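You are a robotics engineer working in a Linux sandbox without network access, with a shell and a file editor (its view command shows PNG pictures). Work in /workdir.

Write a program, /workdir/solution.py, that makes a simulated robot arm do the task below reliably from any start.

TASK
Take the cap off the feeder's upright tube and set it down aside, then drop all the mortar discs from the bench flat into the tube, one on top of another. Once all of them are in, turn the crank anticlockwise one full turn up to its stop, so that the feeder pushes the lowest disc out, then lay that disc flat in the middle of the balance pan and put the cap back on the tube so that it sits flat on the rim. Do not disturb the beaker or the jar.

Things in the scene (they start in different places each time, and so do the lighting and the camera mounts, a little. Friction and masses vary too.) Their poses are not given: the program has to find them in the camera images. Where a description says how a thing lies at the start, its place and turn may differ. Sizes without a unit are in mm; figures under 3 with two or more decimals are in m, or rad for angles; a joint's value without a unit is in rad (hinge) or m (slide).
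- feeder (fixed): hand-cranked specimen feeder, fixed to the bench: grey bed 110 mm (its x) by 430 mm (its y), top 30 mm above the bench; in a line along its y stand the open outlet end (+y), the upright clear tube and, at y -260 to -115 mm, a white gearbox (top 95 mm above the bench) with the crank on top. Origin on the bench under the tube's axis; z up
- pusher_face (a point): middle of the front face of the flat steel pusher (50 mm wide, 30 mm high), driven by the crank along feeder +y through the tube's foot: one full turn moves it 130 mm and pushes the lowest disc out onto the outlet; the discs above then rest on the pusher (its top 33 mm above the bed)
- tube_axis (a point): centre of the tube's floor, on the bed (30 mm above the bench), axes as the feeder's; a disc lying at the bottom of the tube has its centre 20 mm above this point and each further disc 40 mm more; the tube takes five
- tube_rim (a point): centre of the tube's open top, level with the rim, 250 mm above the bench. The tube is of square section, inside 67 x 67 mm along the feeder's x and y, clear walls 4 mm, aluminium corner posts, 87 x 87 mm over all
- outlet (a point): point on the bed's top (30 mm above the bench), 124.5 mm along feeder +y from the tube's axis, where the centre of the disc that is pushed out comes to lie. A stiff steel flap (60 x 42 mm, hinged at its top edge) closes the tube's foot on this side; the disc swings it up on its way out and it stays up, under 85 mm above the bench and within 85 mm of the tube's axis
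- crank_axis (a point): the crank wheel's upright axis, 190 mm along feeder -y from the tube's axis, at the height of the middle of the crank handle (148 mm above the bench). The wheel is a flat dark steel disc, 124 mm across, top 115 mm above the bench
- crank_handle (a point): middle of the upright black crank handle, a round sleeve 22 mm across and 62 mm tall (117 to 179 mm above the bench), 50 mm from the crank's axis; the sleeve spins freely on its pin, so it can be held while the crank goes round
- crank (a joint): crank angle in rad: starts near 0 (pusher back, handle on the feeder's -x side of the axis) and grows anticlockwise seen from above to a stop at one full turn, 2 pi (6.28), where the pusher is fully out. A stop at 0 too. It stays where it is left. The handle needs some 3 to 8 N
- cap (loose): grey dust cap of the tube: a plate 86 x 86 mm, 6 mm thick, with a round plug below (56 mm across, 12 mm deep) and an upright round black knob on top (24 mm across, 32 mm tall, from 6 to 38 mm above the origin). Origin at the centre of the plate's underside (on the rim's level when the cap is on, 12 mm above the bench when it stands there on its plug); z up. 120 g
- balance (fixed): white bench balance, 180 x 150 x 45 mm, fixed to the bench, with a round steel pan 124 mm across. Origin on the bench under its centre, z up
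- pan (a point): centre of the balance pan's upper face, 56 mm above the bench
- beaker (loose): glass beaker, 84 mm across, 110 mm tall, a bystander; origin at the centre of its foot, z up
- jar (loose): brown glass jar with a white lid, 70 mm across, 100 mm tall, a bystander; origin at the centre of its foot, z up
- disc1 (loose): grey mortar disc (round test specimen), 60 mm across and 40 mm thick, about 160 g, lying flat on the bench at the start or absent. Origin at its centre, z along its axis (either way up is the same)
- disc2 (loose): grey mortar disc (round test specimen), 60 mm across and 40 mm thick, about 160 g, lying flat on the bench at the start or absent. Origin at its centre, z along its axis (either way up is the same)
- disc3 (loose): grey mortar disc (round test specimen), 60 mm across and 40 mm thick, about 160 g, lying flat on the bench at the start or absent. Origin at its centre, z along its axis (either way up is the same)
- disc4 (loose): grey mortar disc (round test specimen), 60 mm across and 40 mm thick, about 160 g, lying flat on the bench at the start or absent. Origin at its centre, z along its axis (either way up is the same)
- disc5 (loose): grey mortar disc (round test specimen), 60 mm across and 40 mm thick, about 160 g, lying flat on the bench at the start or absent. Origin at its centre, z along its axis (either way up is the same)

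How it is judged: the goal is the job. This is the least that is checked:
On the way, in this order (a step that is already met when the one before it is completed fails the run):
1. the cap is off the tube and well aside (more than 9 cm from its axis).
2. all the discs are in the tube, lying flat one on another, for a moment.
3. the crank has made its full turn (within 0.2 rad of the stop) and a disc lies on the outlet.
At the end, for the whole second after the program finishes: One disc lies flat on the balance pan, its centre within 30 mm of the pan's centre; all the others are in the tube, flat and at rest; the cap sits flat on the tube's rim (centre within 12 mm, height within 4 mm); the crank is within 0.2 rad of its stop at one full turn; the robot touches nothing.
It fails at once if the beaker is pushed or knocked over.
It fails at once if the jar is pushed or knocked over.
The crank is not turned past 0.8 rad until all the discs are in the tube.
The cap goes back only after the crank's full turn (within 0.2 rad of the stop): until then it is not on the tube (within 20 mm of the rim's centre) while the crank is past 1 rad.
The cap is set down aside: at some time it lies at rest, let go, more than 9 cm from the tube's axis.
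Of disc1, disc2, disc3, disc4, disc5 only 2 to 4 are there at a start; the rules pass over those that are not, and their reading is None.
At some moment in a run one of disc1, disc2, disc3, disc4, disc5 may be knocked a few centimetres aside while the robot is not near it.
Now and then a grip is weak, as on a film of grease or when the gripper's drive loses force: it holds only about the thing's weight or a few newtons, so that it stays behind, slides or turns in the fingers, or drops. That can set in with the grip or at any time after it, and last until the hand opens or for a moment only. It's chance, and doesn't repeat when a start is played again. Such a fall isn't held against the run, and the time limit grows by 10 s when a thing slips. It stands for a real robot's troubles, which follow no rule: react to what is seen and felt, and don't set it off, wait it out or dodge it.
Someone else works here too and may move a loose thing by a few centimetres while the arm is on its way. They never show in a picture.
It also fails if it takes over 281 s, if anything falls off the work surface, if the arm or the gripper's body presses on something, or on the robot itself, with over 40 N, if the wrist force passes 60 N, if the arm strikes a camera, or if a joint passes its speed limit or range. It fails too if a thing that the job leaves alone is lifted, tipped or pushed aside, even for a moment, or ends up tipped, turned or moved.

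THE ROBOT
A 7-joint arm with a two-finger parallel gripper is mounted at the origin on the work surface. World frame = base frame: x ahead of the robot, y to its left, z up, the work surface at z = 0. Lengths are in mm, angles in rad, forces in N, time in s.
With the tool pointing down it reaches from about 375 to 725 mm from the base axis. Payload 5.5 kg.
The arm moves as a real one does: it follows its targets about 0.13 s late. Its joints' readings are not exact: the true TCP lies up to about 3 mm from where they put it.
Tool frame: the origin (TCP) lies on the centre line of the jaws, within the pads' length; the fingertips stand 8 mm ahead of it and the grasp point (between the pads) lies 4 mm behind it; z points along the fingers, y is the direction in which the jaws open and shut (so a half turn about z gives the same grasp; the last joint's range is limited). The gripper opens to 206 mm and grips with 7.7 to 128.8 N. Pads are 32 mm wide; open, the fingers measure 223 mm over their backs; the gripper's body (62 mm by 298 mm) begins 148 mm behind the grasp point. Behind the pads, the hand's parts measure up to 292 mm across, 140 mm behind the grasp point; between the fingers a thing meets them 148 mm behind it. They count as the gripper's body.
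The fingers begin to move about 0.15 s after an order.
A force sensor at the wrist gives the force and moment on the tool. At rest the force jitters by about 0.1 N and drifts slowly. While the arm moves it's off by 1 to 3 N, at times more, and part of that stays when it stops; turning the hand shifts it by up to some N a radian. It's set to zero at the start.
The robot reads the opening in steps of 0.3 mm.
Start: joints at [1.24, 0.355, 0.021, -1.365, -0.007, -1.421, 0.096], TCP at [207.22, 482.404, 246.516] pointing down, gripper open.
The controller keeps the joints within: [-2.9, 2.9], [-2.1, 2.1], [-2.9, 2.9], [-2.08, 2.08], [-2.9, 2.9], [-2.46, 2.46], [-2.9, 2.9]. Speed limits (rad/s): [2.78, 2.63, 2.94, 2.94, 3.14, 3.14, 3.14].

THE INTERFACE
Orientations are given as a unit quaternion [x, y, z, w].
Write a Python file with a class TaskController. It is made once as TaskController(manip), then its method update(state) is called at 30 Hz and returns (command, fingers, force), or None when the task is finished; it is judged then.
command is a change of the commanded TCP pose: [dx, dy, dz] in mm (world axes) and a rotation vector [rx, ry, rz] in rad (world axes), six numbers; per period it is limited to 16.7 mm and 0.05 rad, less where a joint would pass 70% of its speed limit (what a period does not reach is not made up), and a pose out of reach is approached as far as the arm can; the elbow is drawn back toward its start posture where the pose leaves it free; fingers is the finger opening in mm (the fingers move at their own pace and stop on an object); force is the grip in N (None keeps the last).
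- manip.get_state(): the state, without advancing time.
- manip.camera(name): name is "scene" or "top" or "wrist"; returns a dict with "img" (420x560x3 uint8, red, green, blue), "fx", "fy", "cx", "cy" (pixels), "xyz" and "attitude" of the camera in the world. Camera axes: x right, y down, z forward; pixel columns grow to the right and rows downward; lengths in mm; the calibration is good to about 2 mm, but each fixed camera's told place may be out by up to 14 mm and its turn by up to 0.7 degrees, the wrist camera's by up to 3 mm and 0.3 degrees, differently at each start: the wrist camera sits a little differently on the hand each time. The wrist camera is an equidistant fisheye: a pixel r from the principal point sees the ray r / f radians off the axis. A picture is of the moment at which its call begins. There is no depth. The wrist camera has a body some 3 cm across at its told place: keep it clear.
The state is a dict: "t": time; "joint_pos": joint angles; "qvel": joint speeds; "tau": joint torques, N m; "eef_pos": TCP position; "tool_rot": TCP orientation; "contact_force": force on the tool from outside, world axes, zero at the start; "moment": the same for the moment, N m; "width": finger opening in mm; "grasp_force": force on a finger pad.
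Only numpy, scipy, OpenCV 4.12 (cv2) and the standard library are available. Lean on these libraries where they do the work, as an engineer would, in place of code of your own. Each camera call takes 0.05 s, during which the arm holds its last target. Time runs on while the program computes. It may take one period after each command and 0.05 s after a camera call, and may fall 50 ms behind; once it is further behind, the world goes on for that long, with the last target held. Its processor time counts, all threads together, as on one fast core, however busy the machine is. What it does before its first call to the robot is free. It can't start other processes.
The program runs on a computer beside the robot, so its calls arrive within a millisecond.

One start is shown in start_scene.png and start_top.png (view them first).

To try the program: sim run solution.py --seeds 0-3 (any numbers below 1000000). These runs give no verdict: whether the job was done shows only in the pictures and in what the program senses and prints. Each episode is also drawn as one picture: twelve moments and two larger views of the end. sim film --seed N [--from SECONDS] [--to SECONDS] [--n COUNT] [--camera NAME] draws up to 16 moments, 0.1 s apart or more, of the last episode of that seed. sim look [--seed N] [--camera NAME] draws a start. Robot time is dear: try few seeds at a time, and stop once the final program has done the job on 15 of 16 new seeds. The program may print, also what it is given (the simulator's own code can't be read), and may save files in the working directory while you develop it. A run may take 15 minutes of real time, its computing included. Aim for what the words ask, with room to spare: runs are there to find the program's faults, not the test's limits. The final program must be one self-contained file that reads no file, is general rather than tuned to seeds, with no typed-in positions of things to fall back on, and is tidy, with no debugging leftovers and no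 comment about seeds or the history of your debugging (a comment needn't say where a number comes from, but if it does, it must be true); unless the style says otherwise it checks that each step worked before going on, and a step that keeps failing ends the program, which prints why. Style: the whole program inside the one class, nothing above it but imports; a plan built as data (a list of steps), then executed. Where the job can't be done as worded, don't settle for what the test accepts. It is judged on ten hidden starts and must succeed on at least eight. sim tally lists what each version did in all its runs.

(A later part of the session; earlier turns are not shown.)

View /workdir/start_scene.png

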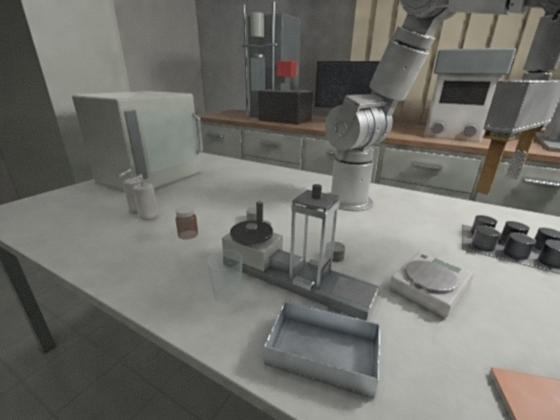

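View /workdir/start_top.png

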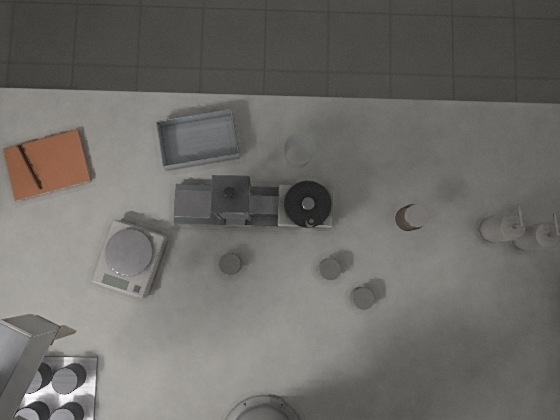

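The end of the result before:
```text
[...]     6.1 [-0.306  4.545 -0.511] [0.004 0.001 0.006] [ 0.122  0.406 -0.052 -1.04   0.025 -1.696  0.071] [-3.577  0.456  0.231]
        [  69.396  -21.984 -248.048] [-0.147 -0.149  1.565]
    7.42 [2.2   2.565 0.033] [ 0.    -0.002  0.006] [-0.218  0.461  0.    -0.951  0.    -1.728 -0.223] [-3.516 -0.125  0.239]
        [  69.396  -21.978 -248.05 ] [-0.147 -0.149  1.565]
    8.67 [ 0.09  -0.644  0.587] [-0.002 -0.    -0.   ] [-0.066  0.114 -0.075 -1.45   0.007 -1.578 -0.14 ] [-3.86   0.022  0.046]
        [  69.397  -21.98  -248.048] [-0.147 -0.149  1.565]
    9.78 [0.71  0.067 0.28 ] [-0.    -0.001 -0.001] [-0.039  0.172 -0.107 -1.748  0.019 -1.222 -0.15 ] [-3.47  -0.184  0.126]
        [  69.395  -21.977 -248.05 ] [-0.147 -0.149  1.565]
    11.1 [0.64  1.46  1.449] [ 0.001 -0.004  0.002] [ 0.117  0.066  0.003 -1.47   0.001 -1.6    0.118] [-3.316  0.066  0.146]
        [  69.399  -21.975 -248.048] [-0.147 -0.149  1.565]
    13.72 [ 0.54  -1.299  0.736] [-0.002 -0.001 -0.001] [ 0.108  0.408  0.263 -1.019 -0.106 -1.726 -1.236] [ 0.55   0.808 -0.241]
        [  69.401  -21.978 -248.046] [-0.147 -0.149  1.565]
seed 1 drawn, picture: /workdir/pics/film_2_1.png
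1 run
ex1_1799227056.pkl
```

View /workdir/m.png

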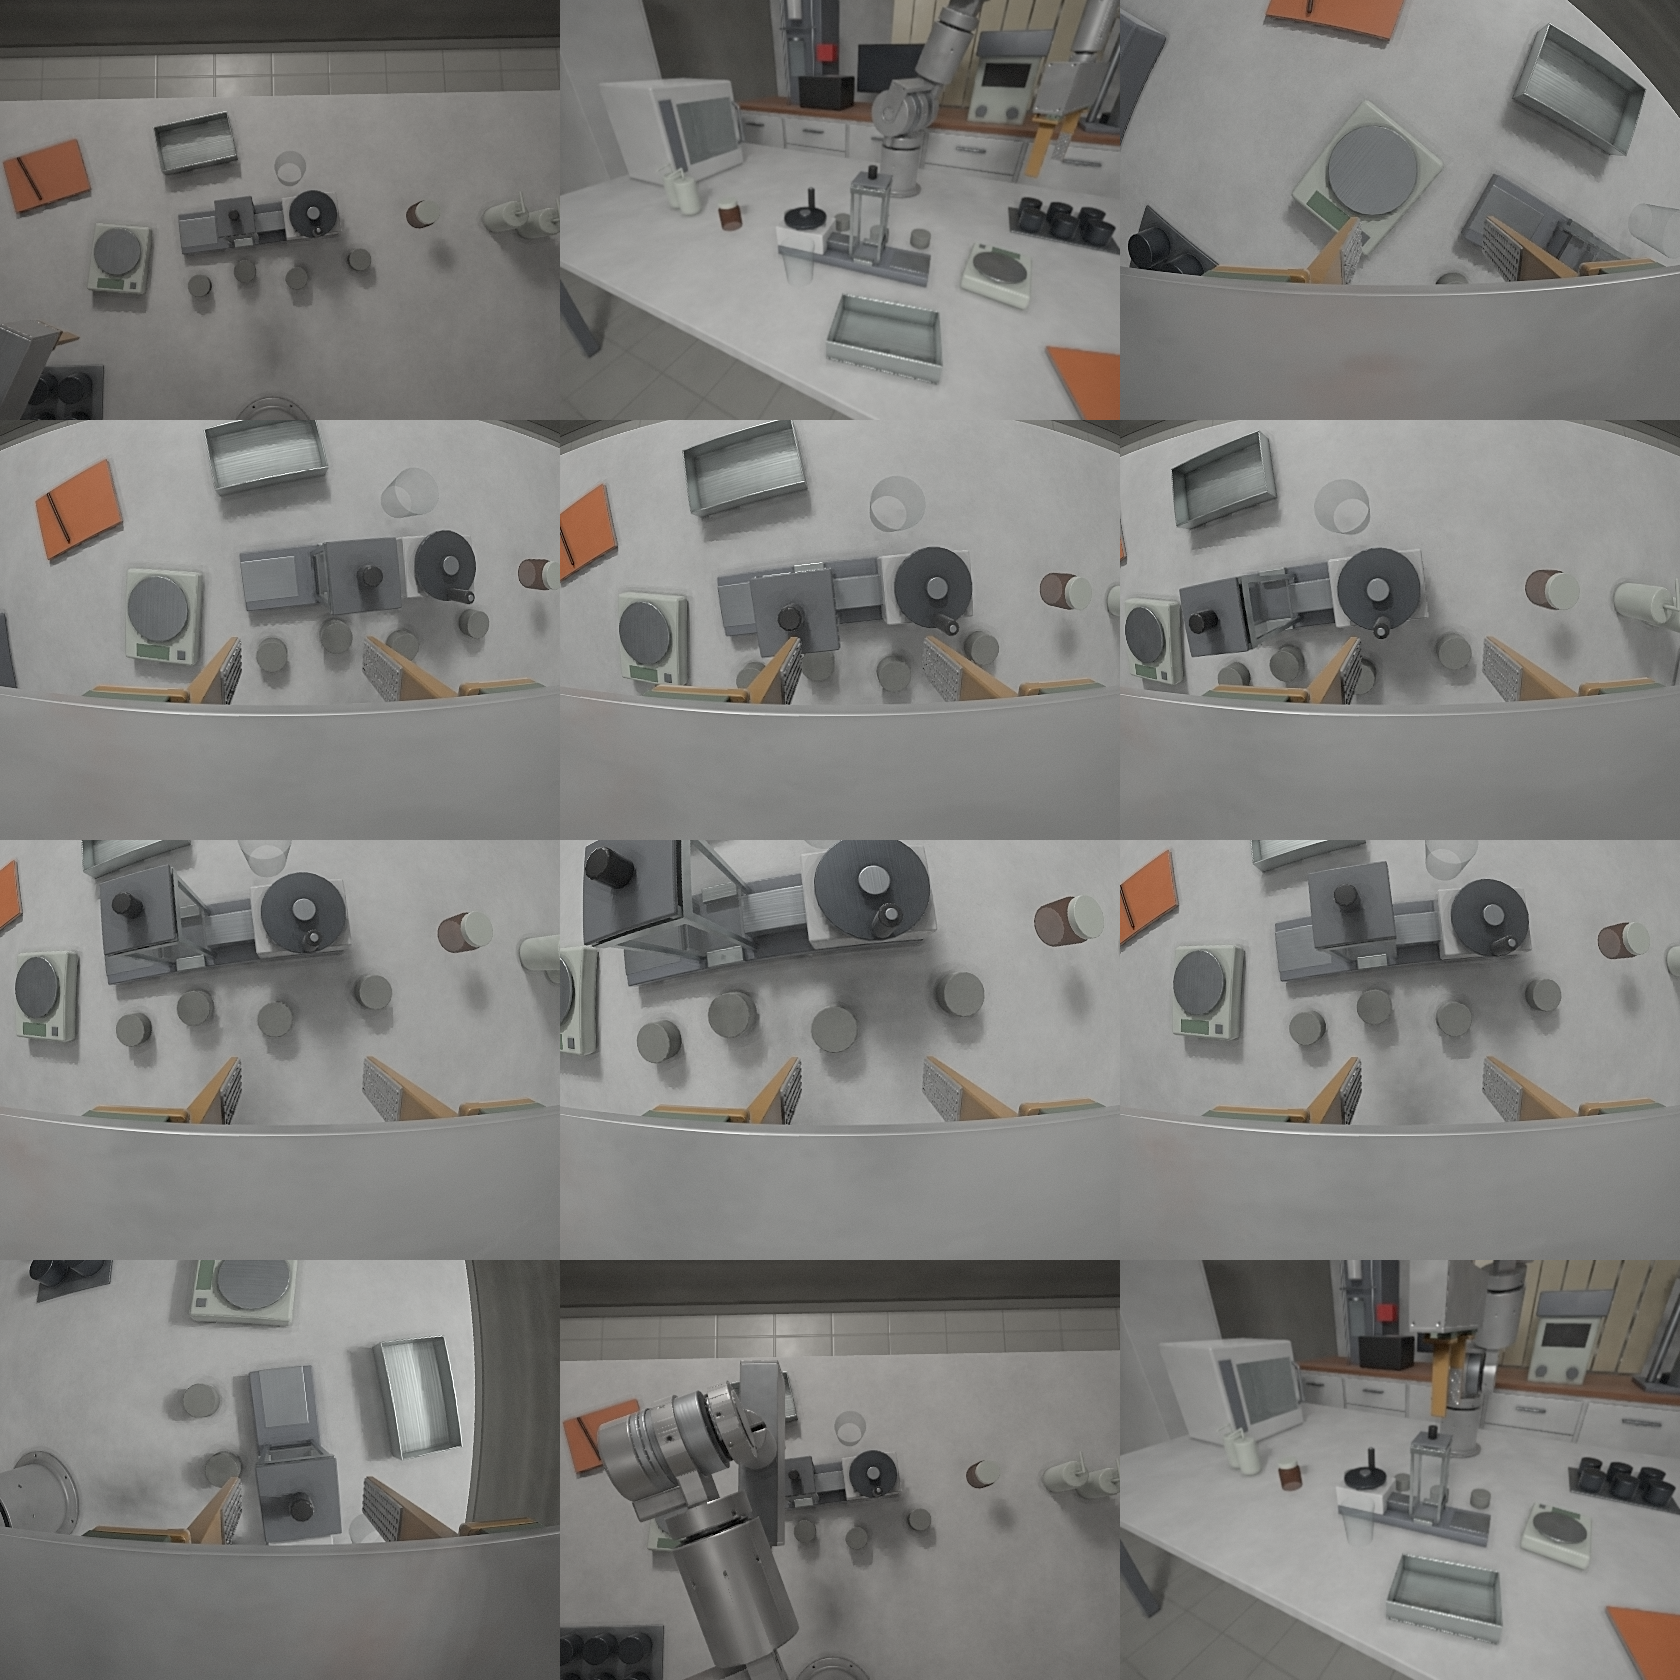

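```bash
cd /workdir; python3 -c "
import cv2,numpy as np,pickle,glob
D=pickle.load(open(sorted(glob.glob('d/ex1*'))[-1],'rb'))
I=[d['img'][:,:,::-1] for d in D]
z=lambda a:cv2.resize(cv2.convertScaleAbs(a,alpha=1.4),None,fx=3,fy=3,interpolation=cv2.INTER_CUBIC)
cv2.imwrite('m.png',np.vstack([z(I[7][:300]),z(I[4][60:300])]))"
```

View /workdir/m.png

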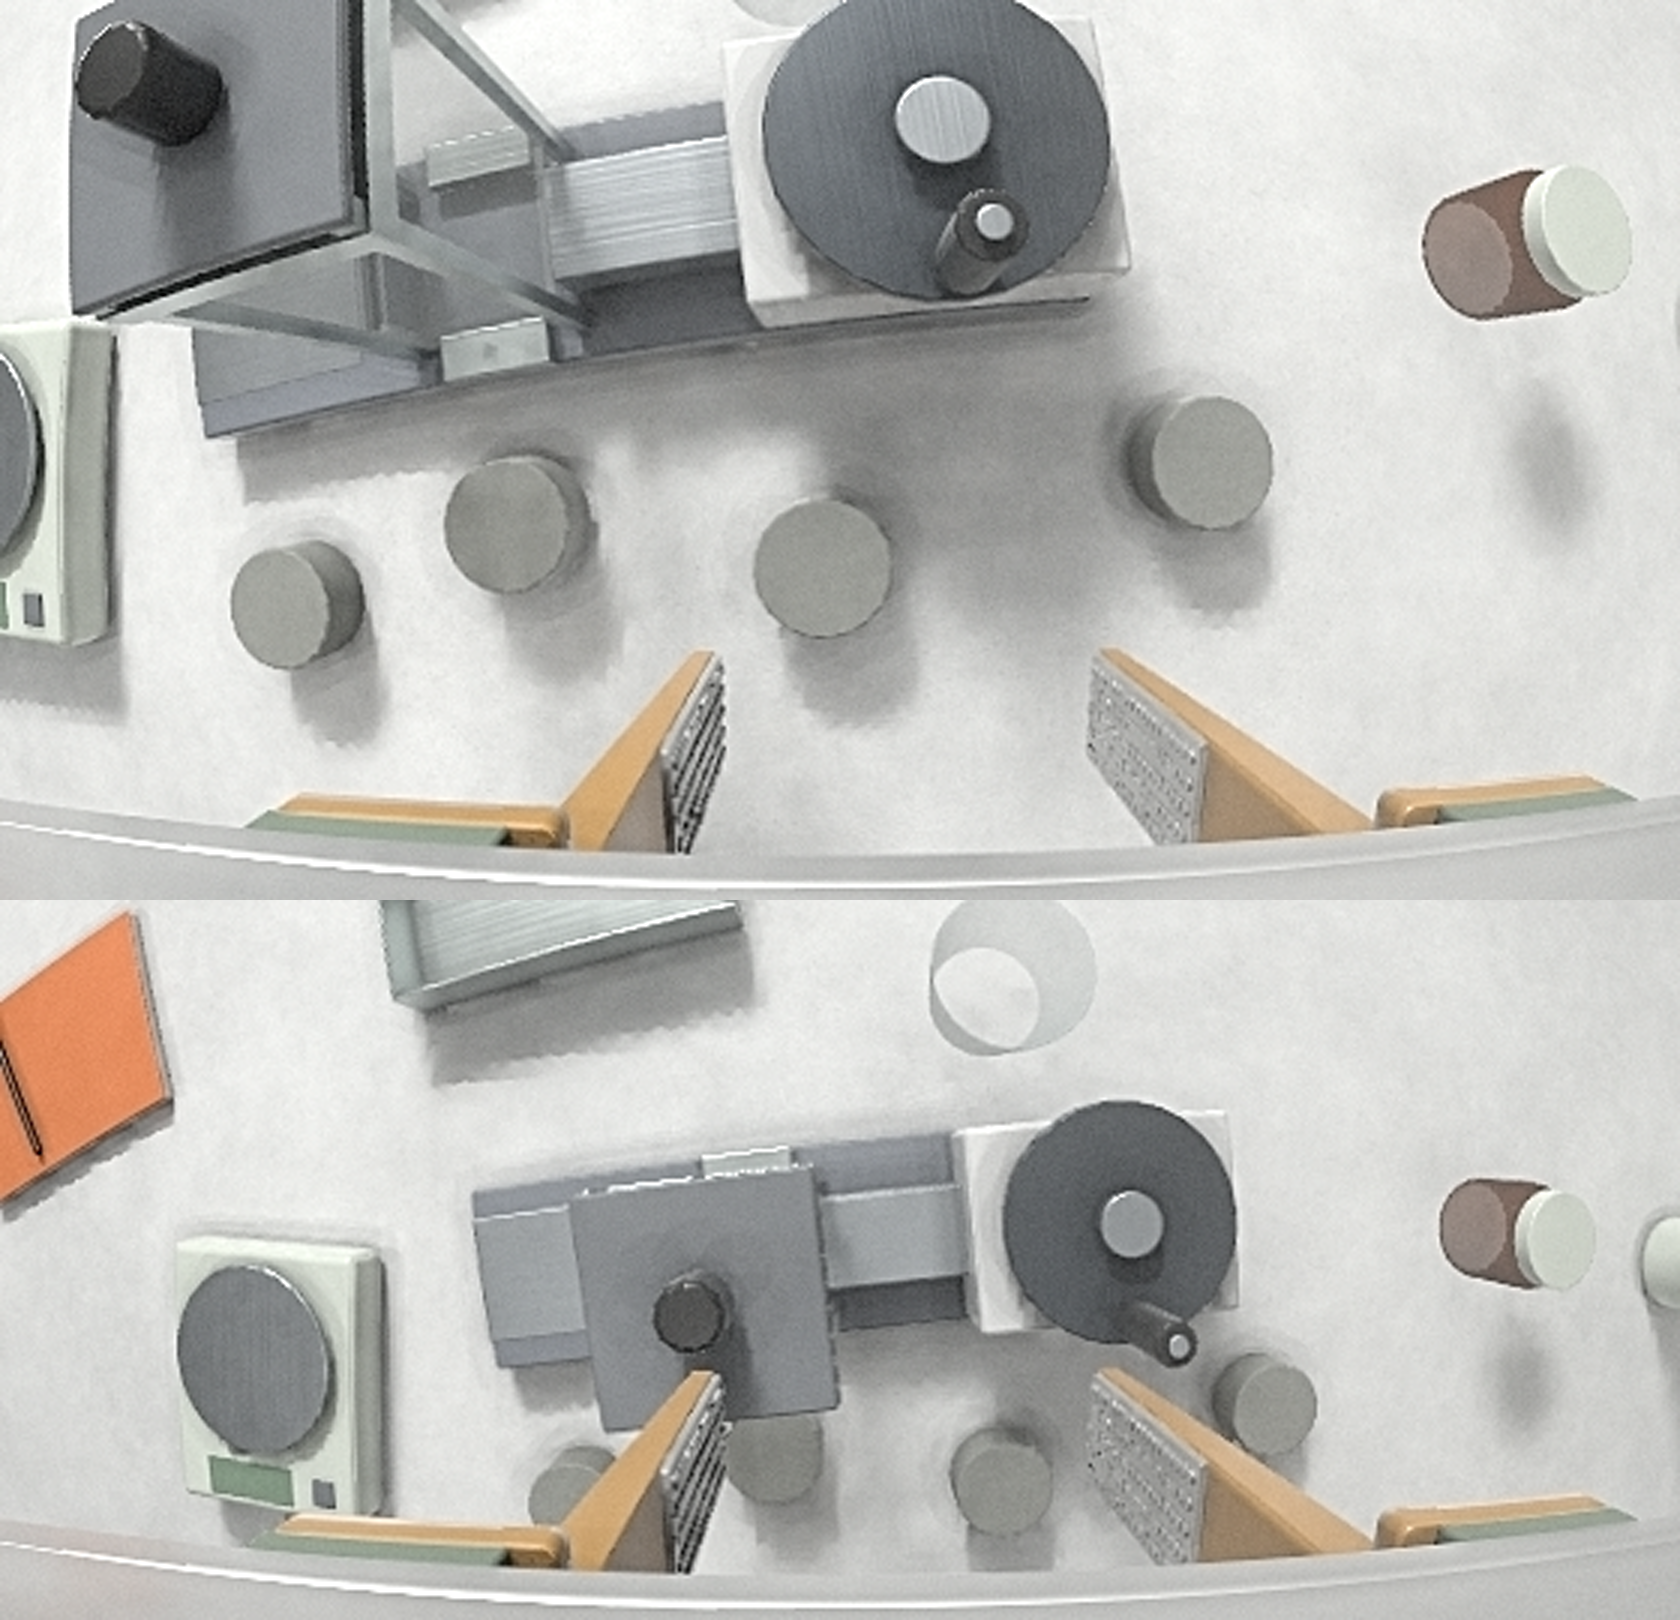

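```bash
cd /workdir; cat > lib.py <<'E'
import numpy as np, cv2, pickle, glob
from scipy.spatial.transform import Rotation as R
from scipy.ndimage import map_coordinates, maximum_filter
from scipy.optimize import least_squares
np.set_printoptions(precision=2,suppress=True,linewidth=150)
def project(c,P):
    q=(np.asarray(P,float)-c['xyz'])@R.from_quat(c['attitude']).as_matrix()
    if c['name']=='wrist':
        r=np.hypot(q[...,0],q[...,1])+1e-9; k=np.arctan2(r,q[...,2])/r
    else: k=1/q[...,2]
    return np.stack([c['cx']+c['fx']*k*q[...,0],c['cy']+c['fy']*k*q[...,1]],-1)
def plan(c,z,ctr,half,res):
    hx,hy=np.broadcast_to(half,2)
    X,Y=np.meshgrid(ctr[0]+np.arange(-int(hx/res),int(hx/res)+1)*res,ctr[1]+np.arange(-int(hy/res),int(hy/res)+1)*res)
    uv=project(c,np.stack([X,Y,np.full_like(X,z)],-1)).astype(np.float32)
    return cv2.remap(c['img'],uv,None,cv2.INTER_CUBIC,borderMode=cv2.BORDER_REPLICATE),np.dstack([X,Y])
def circle(r,n=64):
    a=np.arange(n)*2*np.pi/n; N=np.c_[np.cos(a),np.sin(a)]; return r*N,N
def square(s,yaw,n=16):
    t=np.linspace(-.42,.42,n)*s; P=[];N=[]
    for k in range(4):
        a=yaw+k*np.pi/2; nn=np.array([np.cos(a),np.sin(a)]); P.append(nn*s/2+np.outer(t,[-nn[1],nn[0]])); N.append(np.tile(nn,(n,1)))
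    return np.vstack(P),np.vstack(N)
def edges(im):
    g=cv2.GaussianBlur(np.log(im.astype(np.float32)+15),(0,0),0.8)
    gx=cv2.Sobel(g,-1,1,0)/8; gy=cv2.Sobel(g,-1,0,1)/8
    a=(gx*gx).mean(2);b=(gy*gy).mean(2);d=(gx*gy).mean(2)
    w=1/(a+b+.02**2)
    return np.dstack([(a-b)*w,2*d*w])
def match(E,shape,res):
    P,N=shape; h=int(np.abs(P).max()/res)+2
    K=np.zeros((2*h+1,2*h+1,2),np.float32); ij=np.round(P/res).astype(int)+h
    np.add.at(K,(ij[:,1],ij[:,0]),np.c_[N[:,0]**2-N[:,1]**2,2*N[:,0]*N[:,1]]/len(P))
    return sum(cv2.filter2D(E[...,k],-1,K[...,k],borderType=cv2.BORDER_CONSTANT) for k in (0,1))
def peaks(S,XY,n,d=7):
    m=(S==maximum_filter(S,d)); v=S[m]; o=np.argsort(-v)[:n]; return [(round(float(v[i]),2),XY[m][i]) for i in o]
E
cat > t1.py <<'E'
from lib import *
D=pickle.load(open(sorted(glob.glob('d/ex1*'))[-1],'rb'))
top=D[0]
for i in range(0,9):
    c=dict(top)
    c['img']=cv2.imread(f'pics/look_{i}.png' if i else 'start_top.png')[:,:,::-1].copy()
    print(i)
    for nm,z,sh in [('wheel',115,circle(62)),('pan',56,circle(62)),('disc',40,circle(30)),('cap',256,square(86,0)),('jar',100,circle(35)),('beak',110,circle(42))]:
        im,XY=plan(c,z,(520,0),(280,560),2.5)
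        print('  ',nm,peaks(match(edges(im),sh,2.5),XY,6 if nm=='disc' else 3))
for c in D[2:10]:
    print(c['xyz'])
    for nm,z,sh in [('wheel',115,circle(62)),('pan',56,circle(62)),('disc',40,circle(30)),('cap',256,square(86,0.13)),('knob',288,circle(12))]:
        im,XY=plan(c,z,(520,0),(200,460),1.5)
        print('  ',nm,peaks(match(edges(im),sh,1.5),XY,6 if nm=='disc' else 2))
E
python3 t1.py
```

```text
0
   wheel [(0.94, array([597.5, -82.5])), (0.68, array([480., 375.])), (0.4, array([615., 210.]))]
   pan [(0.94, array([605. , -87.5])), (0.67, array([485., 395.])), (0.42, array([620., 215.]))]
   disc [(0.78, array([452.5, 122.5])), (0.69, array([ 355. , -222.5])), (0.68, array([ 432.5, -137.5])), (0.51, array([ 377.5, -260. ])), (0.51, array([ 455. , -172.5])), (0.49, array([ 570. , -377.5]))]
   cap [(0.76, array([607.5, 100. ])), (0.74, array([582.5, 185. ])), (0.74, array([595., 185.]))]
   jar [(0.58, array([ 362.5, -222.5])), (0.57, array([ 557.5, -342.5])), (0.56, array([457.5, 115. ]))]
   beak [(0.55, array([602.5, -60. ])), (0.5, array([592.5, -62.5])), (0.5, array([577.5, -85. ]))]
1
   wheel [(0.96, array([ 530. , -172.5])), (0.71, array([560., 440.])), (0.64, array([562.5, 430. ]))]
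   pan [(0.82, array([ 537.5, -182.5])), (0.66, array([572.5, 460. ])), (0.46, array([ 535., -160.]))]
   disc [(0.81, array([ 622.5, -382.5])), (0.79, array([437.5,  35. ])), (0.57, array([ 372.5, -192.5])), (0.52, array([552.5, -57.5])), (0.5, array([ 552.5, -192.5])), (0.49, array([757.5,  30. ]))]
   cap [(0.48, array([ 530., -140.])), (0.48, array([ 527.5, -130. ])), (0.43, array([535. , -62.5]))]
   jar [(0.68, array([ 607.5, -367.5])), (0.62, array([435. ,  22.5])), (0.58, array([ 600. , -347.5]))]
   beak [(0.57, array([ 537.5, -195. ])), (0.55, array([ 557.5, -182.5])), (0.55, array([ 547.5, -155. ]))]
2
   wheel [(0.93, array([572.5, -95. ])), (0.9, array([485., 400.])), (0.45, array([510. , 182.5]))]
   pan [(0.91, array([ 577.5, -100. ])), (0.85, array([495. , 422.5])), (0.42, array([510., 190.]))]
   disc [(0.74, array([395., 205.])), (0.71, array([ 457.5, -225. ])), (0.71, array([697.5, -40. ])), (0.67, array([407.5, -52.5])), (0.58, array([427.5,  85. ])), (0.54, array([ 580., -405.]))]
   cap [(0.71, array([520., 175.])), (0.65, array([552.5,  92.5])), (0.58, array([532.5, 175. ]))]
   jar [(0.67, array([390. , 192.5])), (0.59, array([ 565., -370.])), (0.59, array([ 447.5, -210. ]))]
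   beak [(0.82, array([700., -40.])), (0.59, array([ 580. , -117.5])), (0.56, array([ 567.5, -122.5]))]
3
   wheel [(0.97, array([ 547.5, -200. ])), (0.72, array([482.5, 405. ])), (0.39, array([572.5,  90. ]))]
   pan [(0.97, array([ 552.5, -207.5])), (0.71, array([487.5, 420. ])), (0.43, array([580. ,  92.5]))]
   disc [(0.83, array([415. , 232.5])), (0.77, array([417.5, 102.5])), (0.76, array([432.5, -10. ])), (0.68, array([ 652.5, -412.5])), (0.66, array([742.5, -12.5])), (0.59, array([422.5, -52.5]))]
   cap [(0.55, array([537.5, -67.5])), (0.53, array([722.5, 225. ])), (0.49, array([ 540., -155.]))]
   jar [(0.62, array([417.5,  85. ])), (0.6, array([ 627.5, -370. ])), (0.55, array([410., 210.]))]
   beak [(0.76, array([750., -15.])), (0.52, array([ 547.5, -175. ])), (0.52, array([ 557.5, -180. ]))]
4
   wheel [(0.97, array([ 547.5, -175. ])), (0.65, array([565., 345.])), (0.42, array([545. , 122.5]))]
   pan [(0.94, array([ 555. , -182.5])), (0.76, array([572.5, 365. ])), (0.41, array([552.5, 135. ]))]
   disc [(0.75, array([430., 180.])), (0.74, array([440. ,  57.5])), (0.74, array([ 630., -445.])), (0.68, array([432.5, -47.5])), (0.56, array([560., -60.])), (0.52, array([ 617.5, -410. ]))]
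   cap [(0.77, array([552.5,  12.5])), (0.62, array([527.5, 102.5])), (0.61, array([537.5, 102.5]))]
   jar [(0.65, array([435. ,  42.5])), (0.58, array([ 610., -400.])), (0.57, array([ 615. , -422.5]))]
   beak [(0.54, array([ 542.5, -155. ])), (0.5, array([ 532.5, -187.5])), (0.49, array([ 532.5, -160. ]))]
5
   wheel [(0.97, array([ 550., -185.])), (0.69, array([497.5, 390. ])), (0.38, array([575. , 112.5]))]
   pan [(0.96, array([ 555. , -192.5])), (0.74, array([505. , 407.5])), (0.4, array([ 575., -175.]))]
   disc [(0.82, array([390. , 192.5])), (0.76, array([ 387.5, -110. ])), (0.75, array([ 572.5, -435. ])), (0.73, array([715. , -17.5])), (0.72, array([ 350. , -272.5])), (0.71, array([457.5,  15. ]))]
   cap [(0.58, array([580.,   0.])), (0.51, array([537.5, -60. ])), (0.5, array([565. ,  87.5]))]
   jar [(0.63, array([455.,   5.])), (0.59, array([ 557.5, -392.5])), (0.57, array([ 347.5, -262.5]))]
   beak [(0.6, array([722.5, -17.5])), (0.54, array([ 552.5, -160. ])), (0.51, array([ 572.5, -185. ]))]
6
   wheel [(0.96, array([590., -85.])), (0.76, array([542.5, 382.5])), (0.43, array([592.5, 220. ]))]
   pan [(0.9, array([595., -90.])), (0.76, array([552.5, 405. ])), (0.42, array([600., 235.]))]
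   disc [(0.83, array([427.5, 107.5])), (0.66, array([ 670. , -357.5])), (0.65, array([762.5, -95. ])), (0.62, array([ 437.5, -127.5])), (0.51, array([595., -95.])), (0.51, array([465. , 357.5]))]
   cap [(0.62, array([580. , 187.5])), (0.6, array([575.,  15.])), (0.59, array([567.5, 187.5]))]
   jar [(0.7, array([ 442.5, -122.5])), (0.6, array([422.5,  90. ])), (0.59, array([ 645. , -322.5]))]
   beak [(0.62, array([ 770., -100.])), (0.5, array([577.5, -70. ])), (0.5, array([ 435. , -122.5]))]
7
   wheel [(0.96, array([ 615. , -107.5])), (0.73, array([495. , 347.5])), (0.38, array([630. , 177.5]))]
   pan [(0.87, array([ 622.5, -112.5])), (0.71, array([500., 365.])), (0.36, array([450., 225.]))]
   disc [(0.79, array([417.5, 242.5])), (0.79, array([400. , -72.5])), (0.7, array([465. ,  82.5])), (0.6, array([ 580., -405.])), (0.52, array([ 570. , -377.5])), (0.44, array([420. , 217.5]))]
   cap [(0.7, array([607.5, 167.5])), (0.67, array([625. ,  77.5])), (0.55, array([587.5, 167.5]))]
   jar [(0.63, array([470.,  70.])), (0.6, array([ 565. , -367.5])), (0.59, array([407.5, -77.5]))]
   beak [(0.53, array([ 602.5, -127.5])), (0.48, array([ 617.5, -135. ])), (0.48, array([612.5, -85. ]))]
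8
   wheel [(0.97, array([ 587.5, -212.5])), (0.72, array([515. , 377.5])), (0.72, array([505. , 372.5]))]
   pan [(0.86, array([ 597.5, -222.5])), (0.71, array([507.5, 395. ])), (0.41, array([620. ,  87.5]))]
   disc [(0.79, array([452.5,  77.5])), (0.74, array([ 562.5, -450. ])), (0.71, array([ 387.5, -185. ])), (0.58, array([452.5,  32.5])), (0.56, array([ 717.5, -147.5])), (0.5, array([ 602.5, -102.5]))]
   cap [(0.61, array([610. , -22.5])), (0.5, array([582.5,  77.5])), (0.48, array([ 552.5, -287.5]))]
   jar [(0.65, array([452.5,  62.5])), (0.59, array([ 547.5, -405. ])), (0.58, array([ 550. , -427.5]))]
   beak [(0.73, array([ 727.5, -150. ])), (0.57, array([ 592.5, -237.5])), (0.54, array([ 610., -215.]))]
[545.08 389.26 497.7 ]
   wheel [(0.56, array([505., 393.])), (0.51, array([505. , 406.5]))]
   pan [(0.75, array([502. , 400.5])), (0.3, array([554.5, 102. ]))]
   disc [(0.34, array([577., 120.])), (0.34, array([574. , 112.5])), (0.33, array([581.5,  61.5])), (0.32, array([572.5, 220.5])), (0.32, array([412., 363.])), (0.31, array([506.5, 133.5]))]
   cap [(0.53, array([653.5, 300. ])), (0.52, array([653.5, 306. ]))]
   knob [(0.47, array([475. , 373.5])), (0.47, array([490., 306.]))]
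[569.14 173.93 628.72]
   wheel [(0.82, array([ 584.5, -114. ])), (0.68, array([503.5, 372. ]))]
   pan [(0.72, array([500.5, 400.5])), (0.5, array([ 593.5, -151.5]))]
   disc [(0.85, array([ 587.5, -381. ])), (0.75, array([ 466. , -247.5])), (0.66, array([406. , 187.5])), (0.6, array([439.,  66.])), (0.53, array([ 472., -222.])), (0.46, array([368.5, 180. ]))]
   cap [(0.81, array([562.,  72.])), (0.77, array([547. , 172.5]))]
   knob [(0.96, array([580. , -22.5])), (0.58, array([475., 288.]))]
[609.28  26.04 587.52]
   wheel [(0.9, array([ 583. , -115.5])), (0.73, array([508., 351.]))]
   pan [(0.7, array([496. , 394.5])), (0.67, array([493. , 403.5]))]
   disc [(0.9, array([ 587.5, -388.5])), (0.7, array([ 467.5, -246. ])), (0.55, array([ 473.5, -229.5])), (0.52, array([436.,  63.])), (0.51, array([415., -75.])), (0.5, array([700. , -55.5]))]
   cap [(0.55, array([559.,  72.])), (0.52, array([671.5, 349.5]))]
   knob [(0.82, array([592., -66.])), (0.66, array([560.5,  73.5]))]
[ 610.96 -145.08  588.23]
   wheel [(0.84, array([ 580. , -115.5])), (0.73, array([505., 333.]))]
   pan [(0.73, array([494.5, 393. ])), (0.72, array([494.5, 400.5]))]
   disc [(0.71, array([ 466., -246.])), (0.67, array([434.5,  64.5])), (0.56, array([698.5, -64.5])), (0.56, array([ 584.5, -397.5])), (0.56, array([412. , 166.5])), (0.49, array([ 580., -438.]))]
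   cap [(0.91, array([557.5,  73.5])), (0.58, array([563.5,  43.5]))]
   knob [(0.78, array([557.5,  73.5])), (0.76, array([ 593.5, -124.5]))]
[469.48 -78.22 578.6 ]
   wheel [(0.88, array([ 580. , -115.5])), (0.72, array([490., 339.]))]
   pan [(0.76, array([493. , 394.5])), (0.68, array([491.5, 403.5]))]
   disc [(0.76, array([400., 189.])), (0.75, array([ 463. , -244.5])), (0.72, array([ 575.5, -391.5])), (0.71, array([436. ,  67.5])), (0.66, array([415. , -73.5])), (0.54, array([691., -60.]))]
   cap [(0.83, array([560.5,  73.5])), (0.63, array([538.,  72.]))]
   knob [(0.72, array([ 542.5, -103.5])), (0.62, array([559.,  75.]))]
[469.97 -77.94 448.37]
   wheel [(0.73, array([ 580., -114.])), (0.48, array([488.5, 331.5]))]
   pan [(0.55, array([482.5, 390. ])), (0.54, array([496., 399.]))]
   disc [(0.87, array([ 575.5, -385.5])), (0.81, array([401.5, 189. ])), (0.73, array([415. , -73.5])), (0.73, array([ 466. , -244.5])), (0.68, array([436. ,  67.5])), (0.57, array([698.5, 312. ]))]
   cap [(0.73, array([554.5,  73.5])), (0.72, array([560.5,  75. ]))]
   knob [(0.85, array([ 512.5, -198. ])), (0.71, array([443.5,  28.5]))]
[468.9   23.2  589.83]
   wheel [(0.93, array([ 581.5, -114. ])), (0.75, array([491.5, 352.5]))]
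   pan [(0.68, array([494.5, 396. ])), (0.43, array([ 598., -141.]))]
   disc [(0.88, array([ 578.5, -387. ])), (0.78, array([ 467.5, -244.5])), (0.76, array([403., 189.])), (0.68, array([439.,  66.])), (0.6, array([419.5, -69. ])), (0.5, array([404.5, 180. ]))]
   cap [(0.81, array([557.5,  73.5])), (0.57, array([545.5, -73.5]))]
   knob [(0.77, array([541. , -64.5])), (0.64, array([562.,  75.]))]
[538.42 168.59 588.63]
   wheel [(0.5, array([499. , 373.5])), (0.42, array([568. ,  58.5]))]
   pan [(0.58, array([499. , 394.5])), (0.4, array([499. , 382.5]))]
   disc [(0.66, array([404.5, 181.5])), (0.51, array([442.,  66.])), (0.48, array([367. , 175.5])), (0.47, array([577. ,  -1.5])), (0.46, array([698.5, -51. ])), (0.45, array([544., -51.]))]
   cap [(0.91, array([560.5,  67.5])), (0.72, array([536.5, 166.5]))]
   knob [(0.51, array([620.5,  49.5])), (0.5, array([560.5,  69. ]))]
```

```bash
cd /workdir; cat > ex2.py <<'E'
import numpy as np, cv2, pickle, time
from scipy.spatial.transform import Rotation as R
np.set_printoptions(precision=2,suppress=True,linewidth=150)
class TaskController:
    def __init__(s,m):
        s.m=m; s.st=m.get_state(); s.p=np.array(s.st['eef_pos']); s.r=R.from_quat(s.st['tool_rot']); s.w=100; s.f=40; s.g=s.run(); s.D=[]; s.L=[]
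    def to(s,pn,rn):
        c=np.r_[pn-s.p,(rn*s.r.inv()).as_rotvec()]; s.p,s.r=pn,rn
        return c
    def wait(s,n):
        for i in range(n): yield np.zeros(6)
    def move(s,p,yaw,v=350,w=10,servo=False):
        r=R.from_euler('z',yaw)*R.from_euler('x',np.pi); p=np.array(p,float)
        p0,r0=s.p.copy(),s.r; rv=(r*r0.inv()).as_rotvec()
        n=int(30*max(1.6*np.linalg.norm(p-p0)/v,1.6*np.linalg.norm(rv)/1.2,.4))
        for i in range(1,n+1):
            u=(1-np.cos(np.pi*i/n))/2
            yield s.to(p0+u*(p-p0),R.from_rotvec(u*rv)*r0)
        yield from s.wait(w)
        if servo:
            for i in range(30):
                yield s.to(s.p+.12*(p-s.st['eef_pos']),s.r)
        print(round(s.st['t'],2),p,s.st['eef_pos']-p,s.p-p,1000*(R.from_quat(s.st['tool_rot'])*r.inv()).as_rotvec(),s.st['contact_force'],s.st['width'],s.st['grasp_force'])
    def snap(s,n='wrist'):
        c=s.m.camera(n); c['name']=n; c['st']=s.st; s.D.append(c)
    def grip(s,w,f=40):
        s.w,s.f=w,f; yield from s.wait(30); print('  grip',s.st['width'],s.st['grasp_force'],s.st['contact_force'])
    def run(s):
        Y=.11
        yield from s.move([207,482,340],1.16,w=0)
        yield from s.move([560,73,340],Y,w=60); s.w=70
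        yield from s.move([560,73,274],Y,servo=True); s.snap()
        yield from s.grip(0); s.snap()
        yield from s.move([560,73,330],Y); s.snap()
        yield from s.move([420,-380,330],Y,w=0)
        yield from s.move([420,-380,45],Y,w=45)
        for i in range(60):
            yield s.to(s.p-[0,0,.4],s.r)
            if s.st['contact_force'][2]>10: break
        yield from s.wait(15);print('touch',s.p,s.st['eef_pos'],s.st['contact_force'])
        yield from s.grip(70)
        yield from s.move([420,-380,130],Y); s.snap()
        yield from s.move([420,-380,330],Y,w=0)
        yield from s.move([500,50,300],Y); s.snap()
        yield from s.move([540,73,275],Y); s.snap()
        s.w=100
        for x,y in [(415,-73),(402,189)]:
            yield from s.move([x,y,300],Y,w=0)
            yield from s.move([x,y,100],Y,servo=True); s.snap()
            yield from s.move([x,y,30],Y,servo=True); s.snap()
            yield from s.grip(0); s.snap()
            yield from s.move([x,y,300],Y); s.snap()
            yield from s.move([560,73,300],Y,servo=True); s.snap()
            yield from s.move([560,73,286],Y,servo=True); s.snap()
            for i in range(55):
                yield s.to(s.p-[0,0,.45],s.r)
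                if s.st['contact_force'][2]>8: print('blocked');break
            yield from s.wait(10);print('in',s.st['eef_pos'],s.st['contact_force']); s.snap()
            if s.st['eef_pos'][2]>270: pickle.dump((s.D,s.L),open('d/ex2.pkl','wb')); return
            yield from s.grip(100); s.snap()
            yield from s.move([500,50,300],Y); s.snap(); s.snap('scene')
        s.w=60
        c=np.array([581,-115]); 
        h=lambda a:c+50*np.array([np.cos(a+np.pi+Y),np.sin(a+np.pi+Y)])
        yield from s.move([*h(0),300],Y,w=0)
        yield from s.move([*h(0),215],Y,servo=True); s.snap()
        yield from s.move([*h(0),150],Y,servo=True); s.snap()
        yield from s.grip(0)
        for a in np.arange(0,6.4,.025):
            yield s.to(np.r_[h(a),150],s.r)
            if np.linalg.norm(s.st['contact_force'])>30: print('force',a); break
        yield from s.grip(60)
        yield from s.move([*h(0),300],Y); s.snap()
        yield from s.move([500,180,310],Y); s.snap(); s.snap('scene')
        yield from s.move([546,197,310],Y+1.57,w=0); s.w=100
        yield from s.move([546,197,140],Y+1.57); s.snap(); s.snap('scene')
        pickle.dump((s.D,s.L),open('d/ex2.pkl','wb'))
    def update(s,st):
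        s.st=st; s.L.append(np.r_[st['t'],s.p,st['eef_pos'],st['contact_force'],st['width'],st['grasp_force']])
        try: return next(s.g),s.w,s.f
        except StopIteration: return None
E
sim run ex2.py --seeds 1
cat > mont.py <<'E'
import cv2,numpy as np
def mont(I,cols=4,fn='m.png'):
    I=[np.ascontiguousarray(i) for i in I]
    for k,i in enumerate(I): cv2.putText(i,str(k),(3,15),0,.5,(0,0,255),1)
    while len(I)%cols: I.append(I[0]*0)
    cv2.imwrite(fn,np.vstack([np.hstack(I[i:i+cols]) for i in range(0,len(I),cols)]))
E
python3 -c "
from mont import *;import pickle
D,L=pickle.load(open('d/ex2.pkl','rb'))
mont([d['img'][40:310,80:480,::-1] for d in D],5)"
```

View /workdir/m.png

```text
seed 1: stopped at 14.93 s: the force at the wrist passed 60 N (14.93 s)
  peaks (forces smoothed over 0.04 s; joint_speed as a share of its limit): {'wrist_N': 60.45, 'joint_speed': 0.32}
  printed:
    0.4 [207. 482. 340.] [ -1.94   0.04 -25.71] [0. 0. 0.] [-4.26  3.5   3.36] [ 0.23 -0.53  4.19] 152.608 0.0
    4.87 [560.  73. 340.] [0.14 0.34 0.42] [0. 0. 0.] [ 0.09 -0.92 -0.05] [-3.12 -0.26 -0.16] 99.89799999999998 0.0
    6.6 [560.  73. 274.] [ 1.93 -1.9   1.17] [-0.38 -1.46 -0.27] [ 1.31 -5.25  1.2 ] [-3.17 -0.03 -0.15] 70.029 0.0
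      grip 23.343 39.99400427815999 [-3.15 -0.4  -1.15]
    8.43 [560.  73. 330.] [-0.5  -0.1  -0.04] [0. 0. 0.] [-0.46  0.14 -0.59] [-3.3  -0.22 -1.46] 23.343 39.993367308470624
    10.65 [ 420. -380.  330.] [-0.94  2.99  1.91] [0. 0. 0.] [-2.09 -3.99 -6.91] [-3.45 -1.5  -1.43] 23.343 39.99337991990615
    13.45 [ 420. -380.   45.] [0.19 0.4  0.39] [0. 0. 0.] [ 0.22 -1.04 -0.12] [-3.11 -0.49 -1.12] 23.343 39.99140250261917
    touch [ 420.  -380.    33.4] [ 420.39 -379.73   35.36] [-12.37  15.57  58.64]
seed 1 drawn, picture: /workdir/pics/film_3_1.png
1 run
Traceback (most recent call last):
  File "<string>", line 3, in <module>
    D,L=pickle.load(open('d/ex2.pkl','rb'))
                    ~~~~^^^^^^^^^^^^^^^^^^
FileNotFoundError: [Errno 2] No such file or directory: 'd/ex2.pkl'
```

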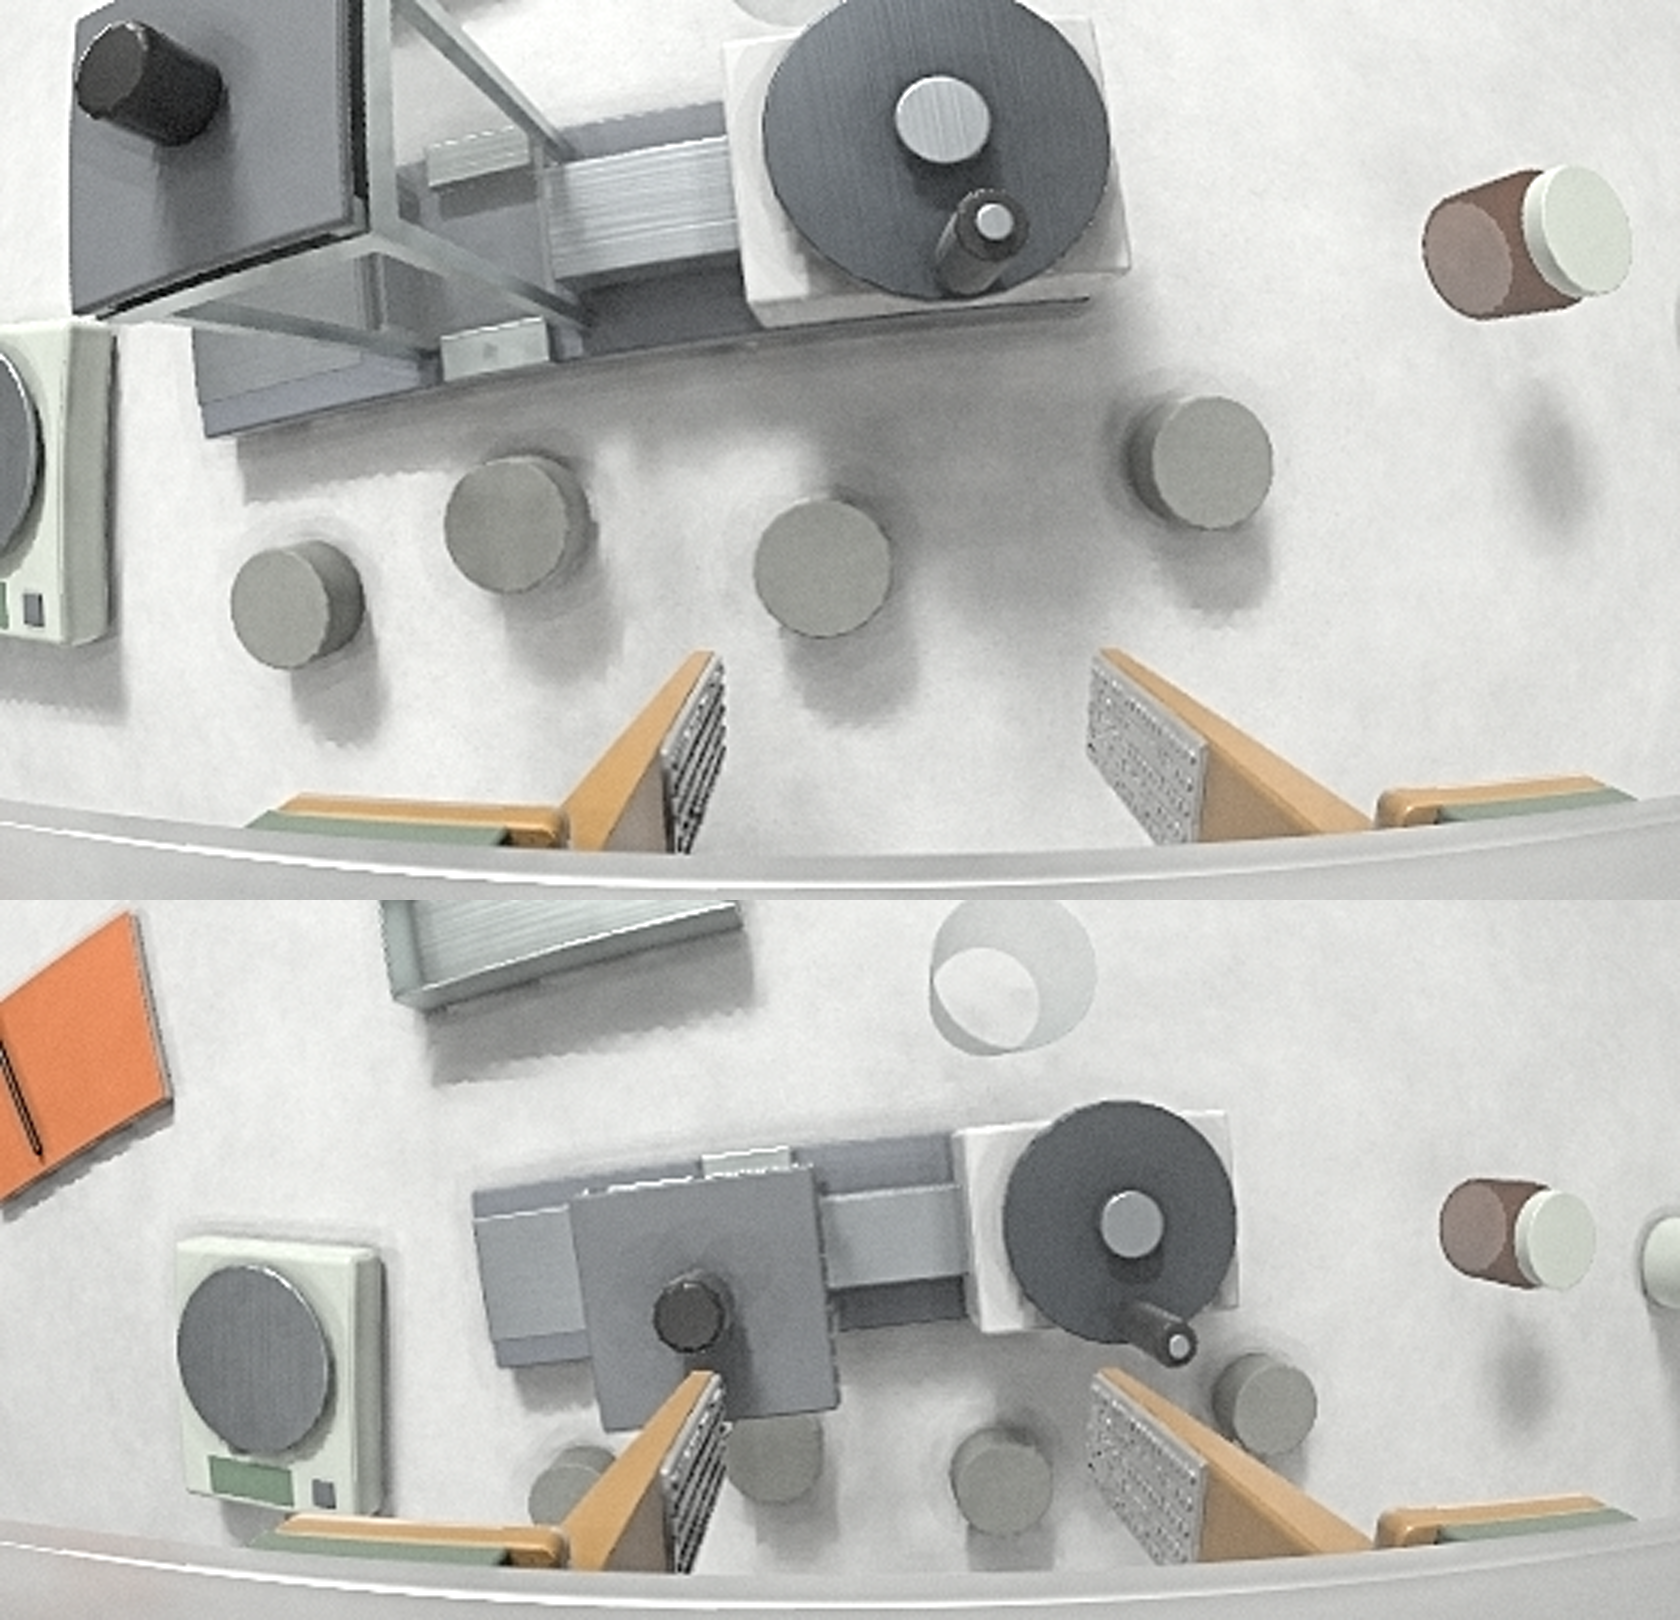

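```bash
cd /workdir; python3 - <<'E'
t=open('ex2.py').read()
t=t.replace("yield s.to(s.p+.12*(p-s.st['eef_pos']),s.r)","yield np.zeros(6)")
t=t.replace("""if s.st['contact_force'][2]>10: break
""","""if s.st['contact_force'][2]>2: break
        yield s.to(np.r_[s.p[:2],s.st['eef_pos'][2]+.3],s.r)
""")
t=t.replace("if s.st['contact_force'][2]>8: print('blocked');break","if s.st['contact_force'][2]>3: print('blocked');yield s.to(s.p+[0,0,4],s.r);break")
t=t.replace("""if np.linalg.norm(s.st['contact_force'])>30: print('force',a); break""","""if np.linalg.norm(s.st['contact_force'])>25: print('force',a); s.w=60; yield s.to(np.array(s.st['eef_pos']),s.r);break""")
t=t.replace("""        yield from s.grip(0)
        for a""","""        pickle.dump((s.D,s.L),open('d/ex2.pkl','wb'))
        yield from s.grip(0,15)
        for a""").replace("np.arange(0,6.4,.025)","np.r_[np.arange(0,6.1,.025),np.arange(6.1,6.4,.005)]")
t=t.replace("        try: return","        if np.linalg.norm(st['contact_force'])>35: pickle.dump((s.D,s.L),open('d/ex2.pkl','wb'))\n        try: return")
open('ex2.py','w').write(t)
E
sim run ex2.py --seeds 1
python3 -c "
from mont import *;import pickle
D,L=pickle.load(open('d/ex2.pkl','rb'))
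mont([d['img'][40:310,80:480,::-1] for d in D],5)"
```

View /workdir/m.png

```text
seed 1: stopped at 14.84 s: the force at the wrist passed 60 N (14.84 s)
  peaks (forces smoothed over 0.04 s; joint_speed as a share of its limit): {'wrist_N': 60.04, 'joint_speed': 0.32}
  printed:
    0.4 [207. 482. 340.] [ -1.94   0.04 -25.71] [0. 0. 0.] [-4.26  3.5   3.36] [ 0.23 -0.53  4.19] 152.608 0.0
    4.87 [560.  73. 340.] [0.14 0.34 0.42] [0. 0. 0.] [ 0.09 -0.92 -0.05] [-3.12 -0.26 -0.16] 99.89799999999998 0.0
    6.6 [560.  73. 274.] [0.2  0.45 0.44] [0. 0. 0.] [ 0.38 -1.05 -0.09] [-3.19 -0.07 -0.11] 70.029 0.0
      grip 23.343 39.997285826539155 [-3.79 -0.21  0.69]
    8.43 [560.  73. 330.] [ 0.33  0.14 -0.21] [0. 0. 0.] [-0.03 -1.36 -0.53] [-3.28 -0.2  -1.42] 23.343 39.99407481023809
    10.65 [ 420. -380.  330.] [-0.95  3.    1.93] [0. 0. 0.] [-2.08 -3.98 -6.91] [-3.44 -1.5  -1.38] 23.343 39.99302209452253
    13.45 [ 420. -380.   45.] [0.19 0.4  0.39] [0. 0. 0.] [ 0.22 -1.04 -0.12] [-3.11 -0.48 -1.16] 23.343 39.99407723013064
seed 1 drawn, picture: /workdir/pics/film_4_1.png
1 run
```

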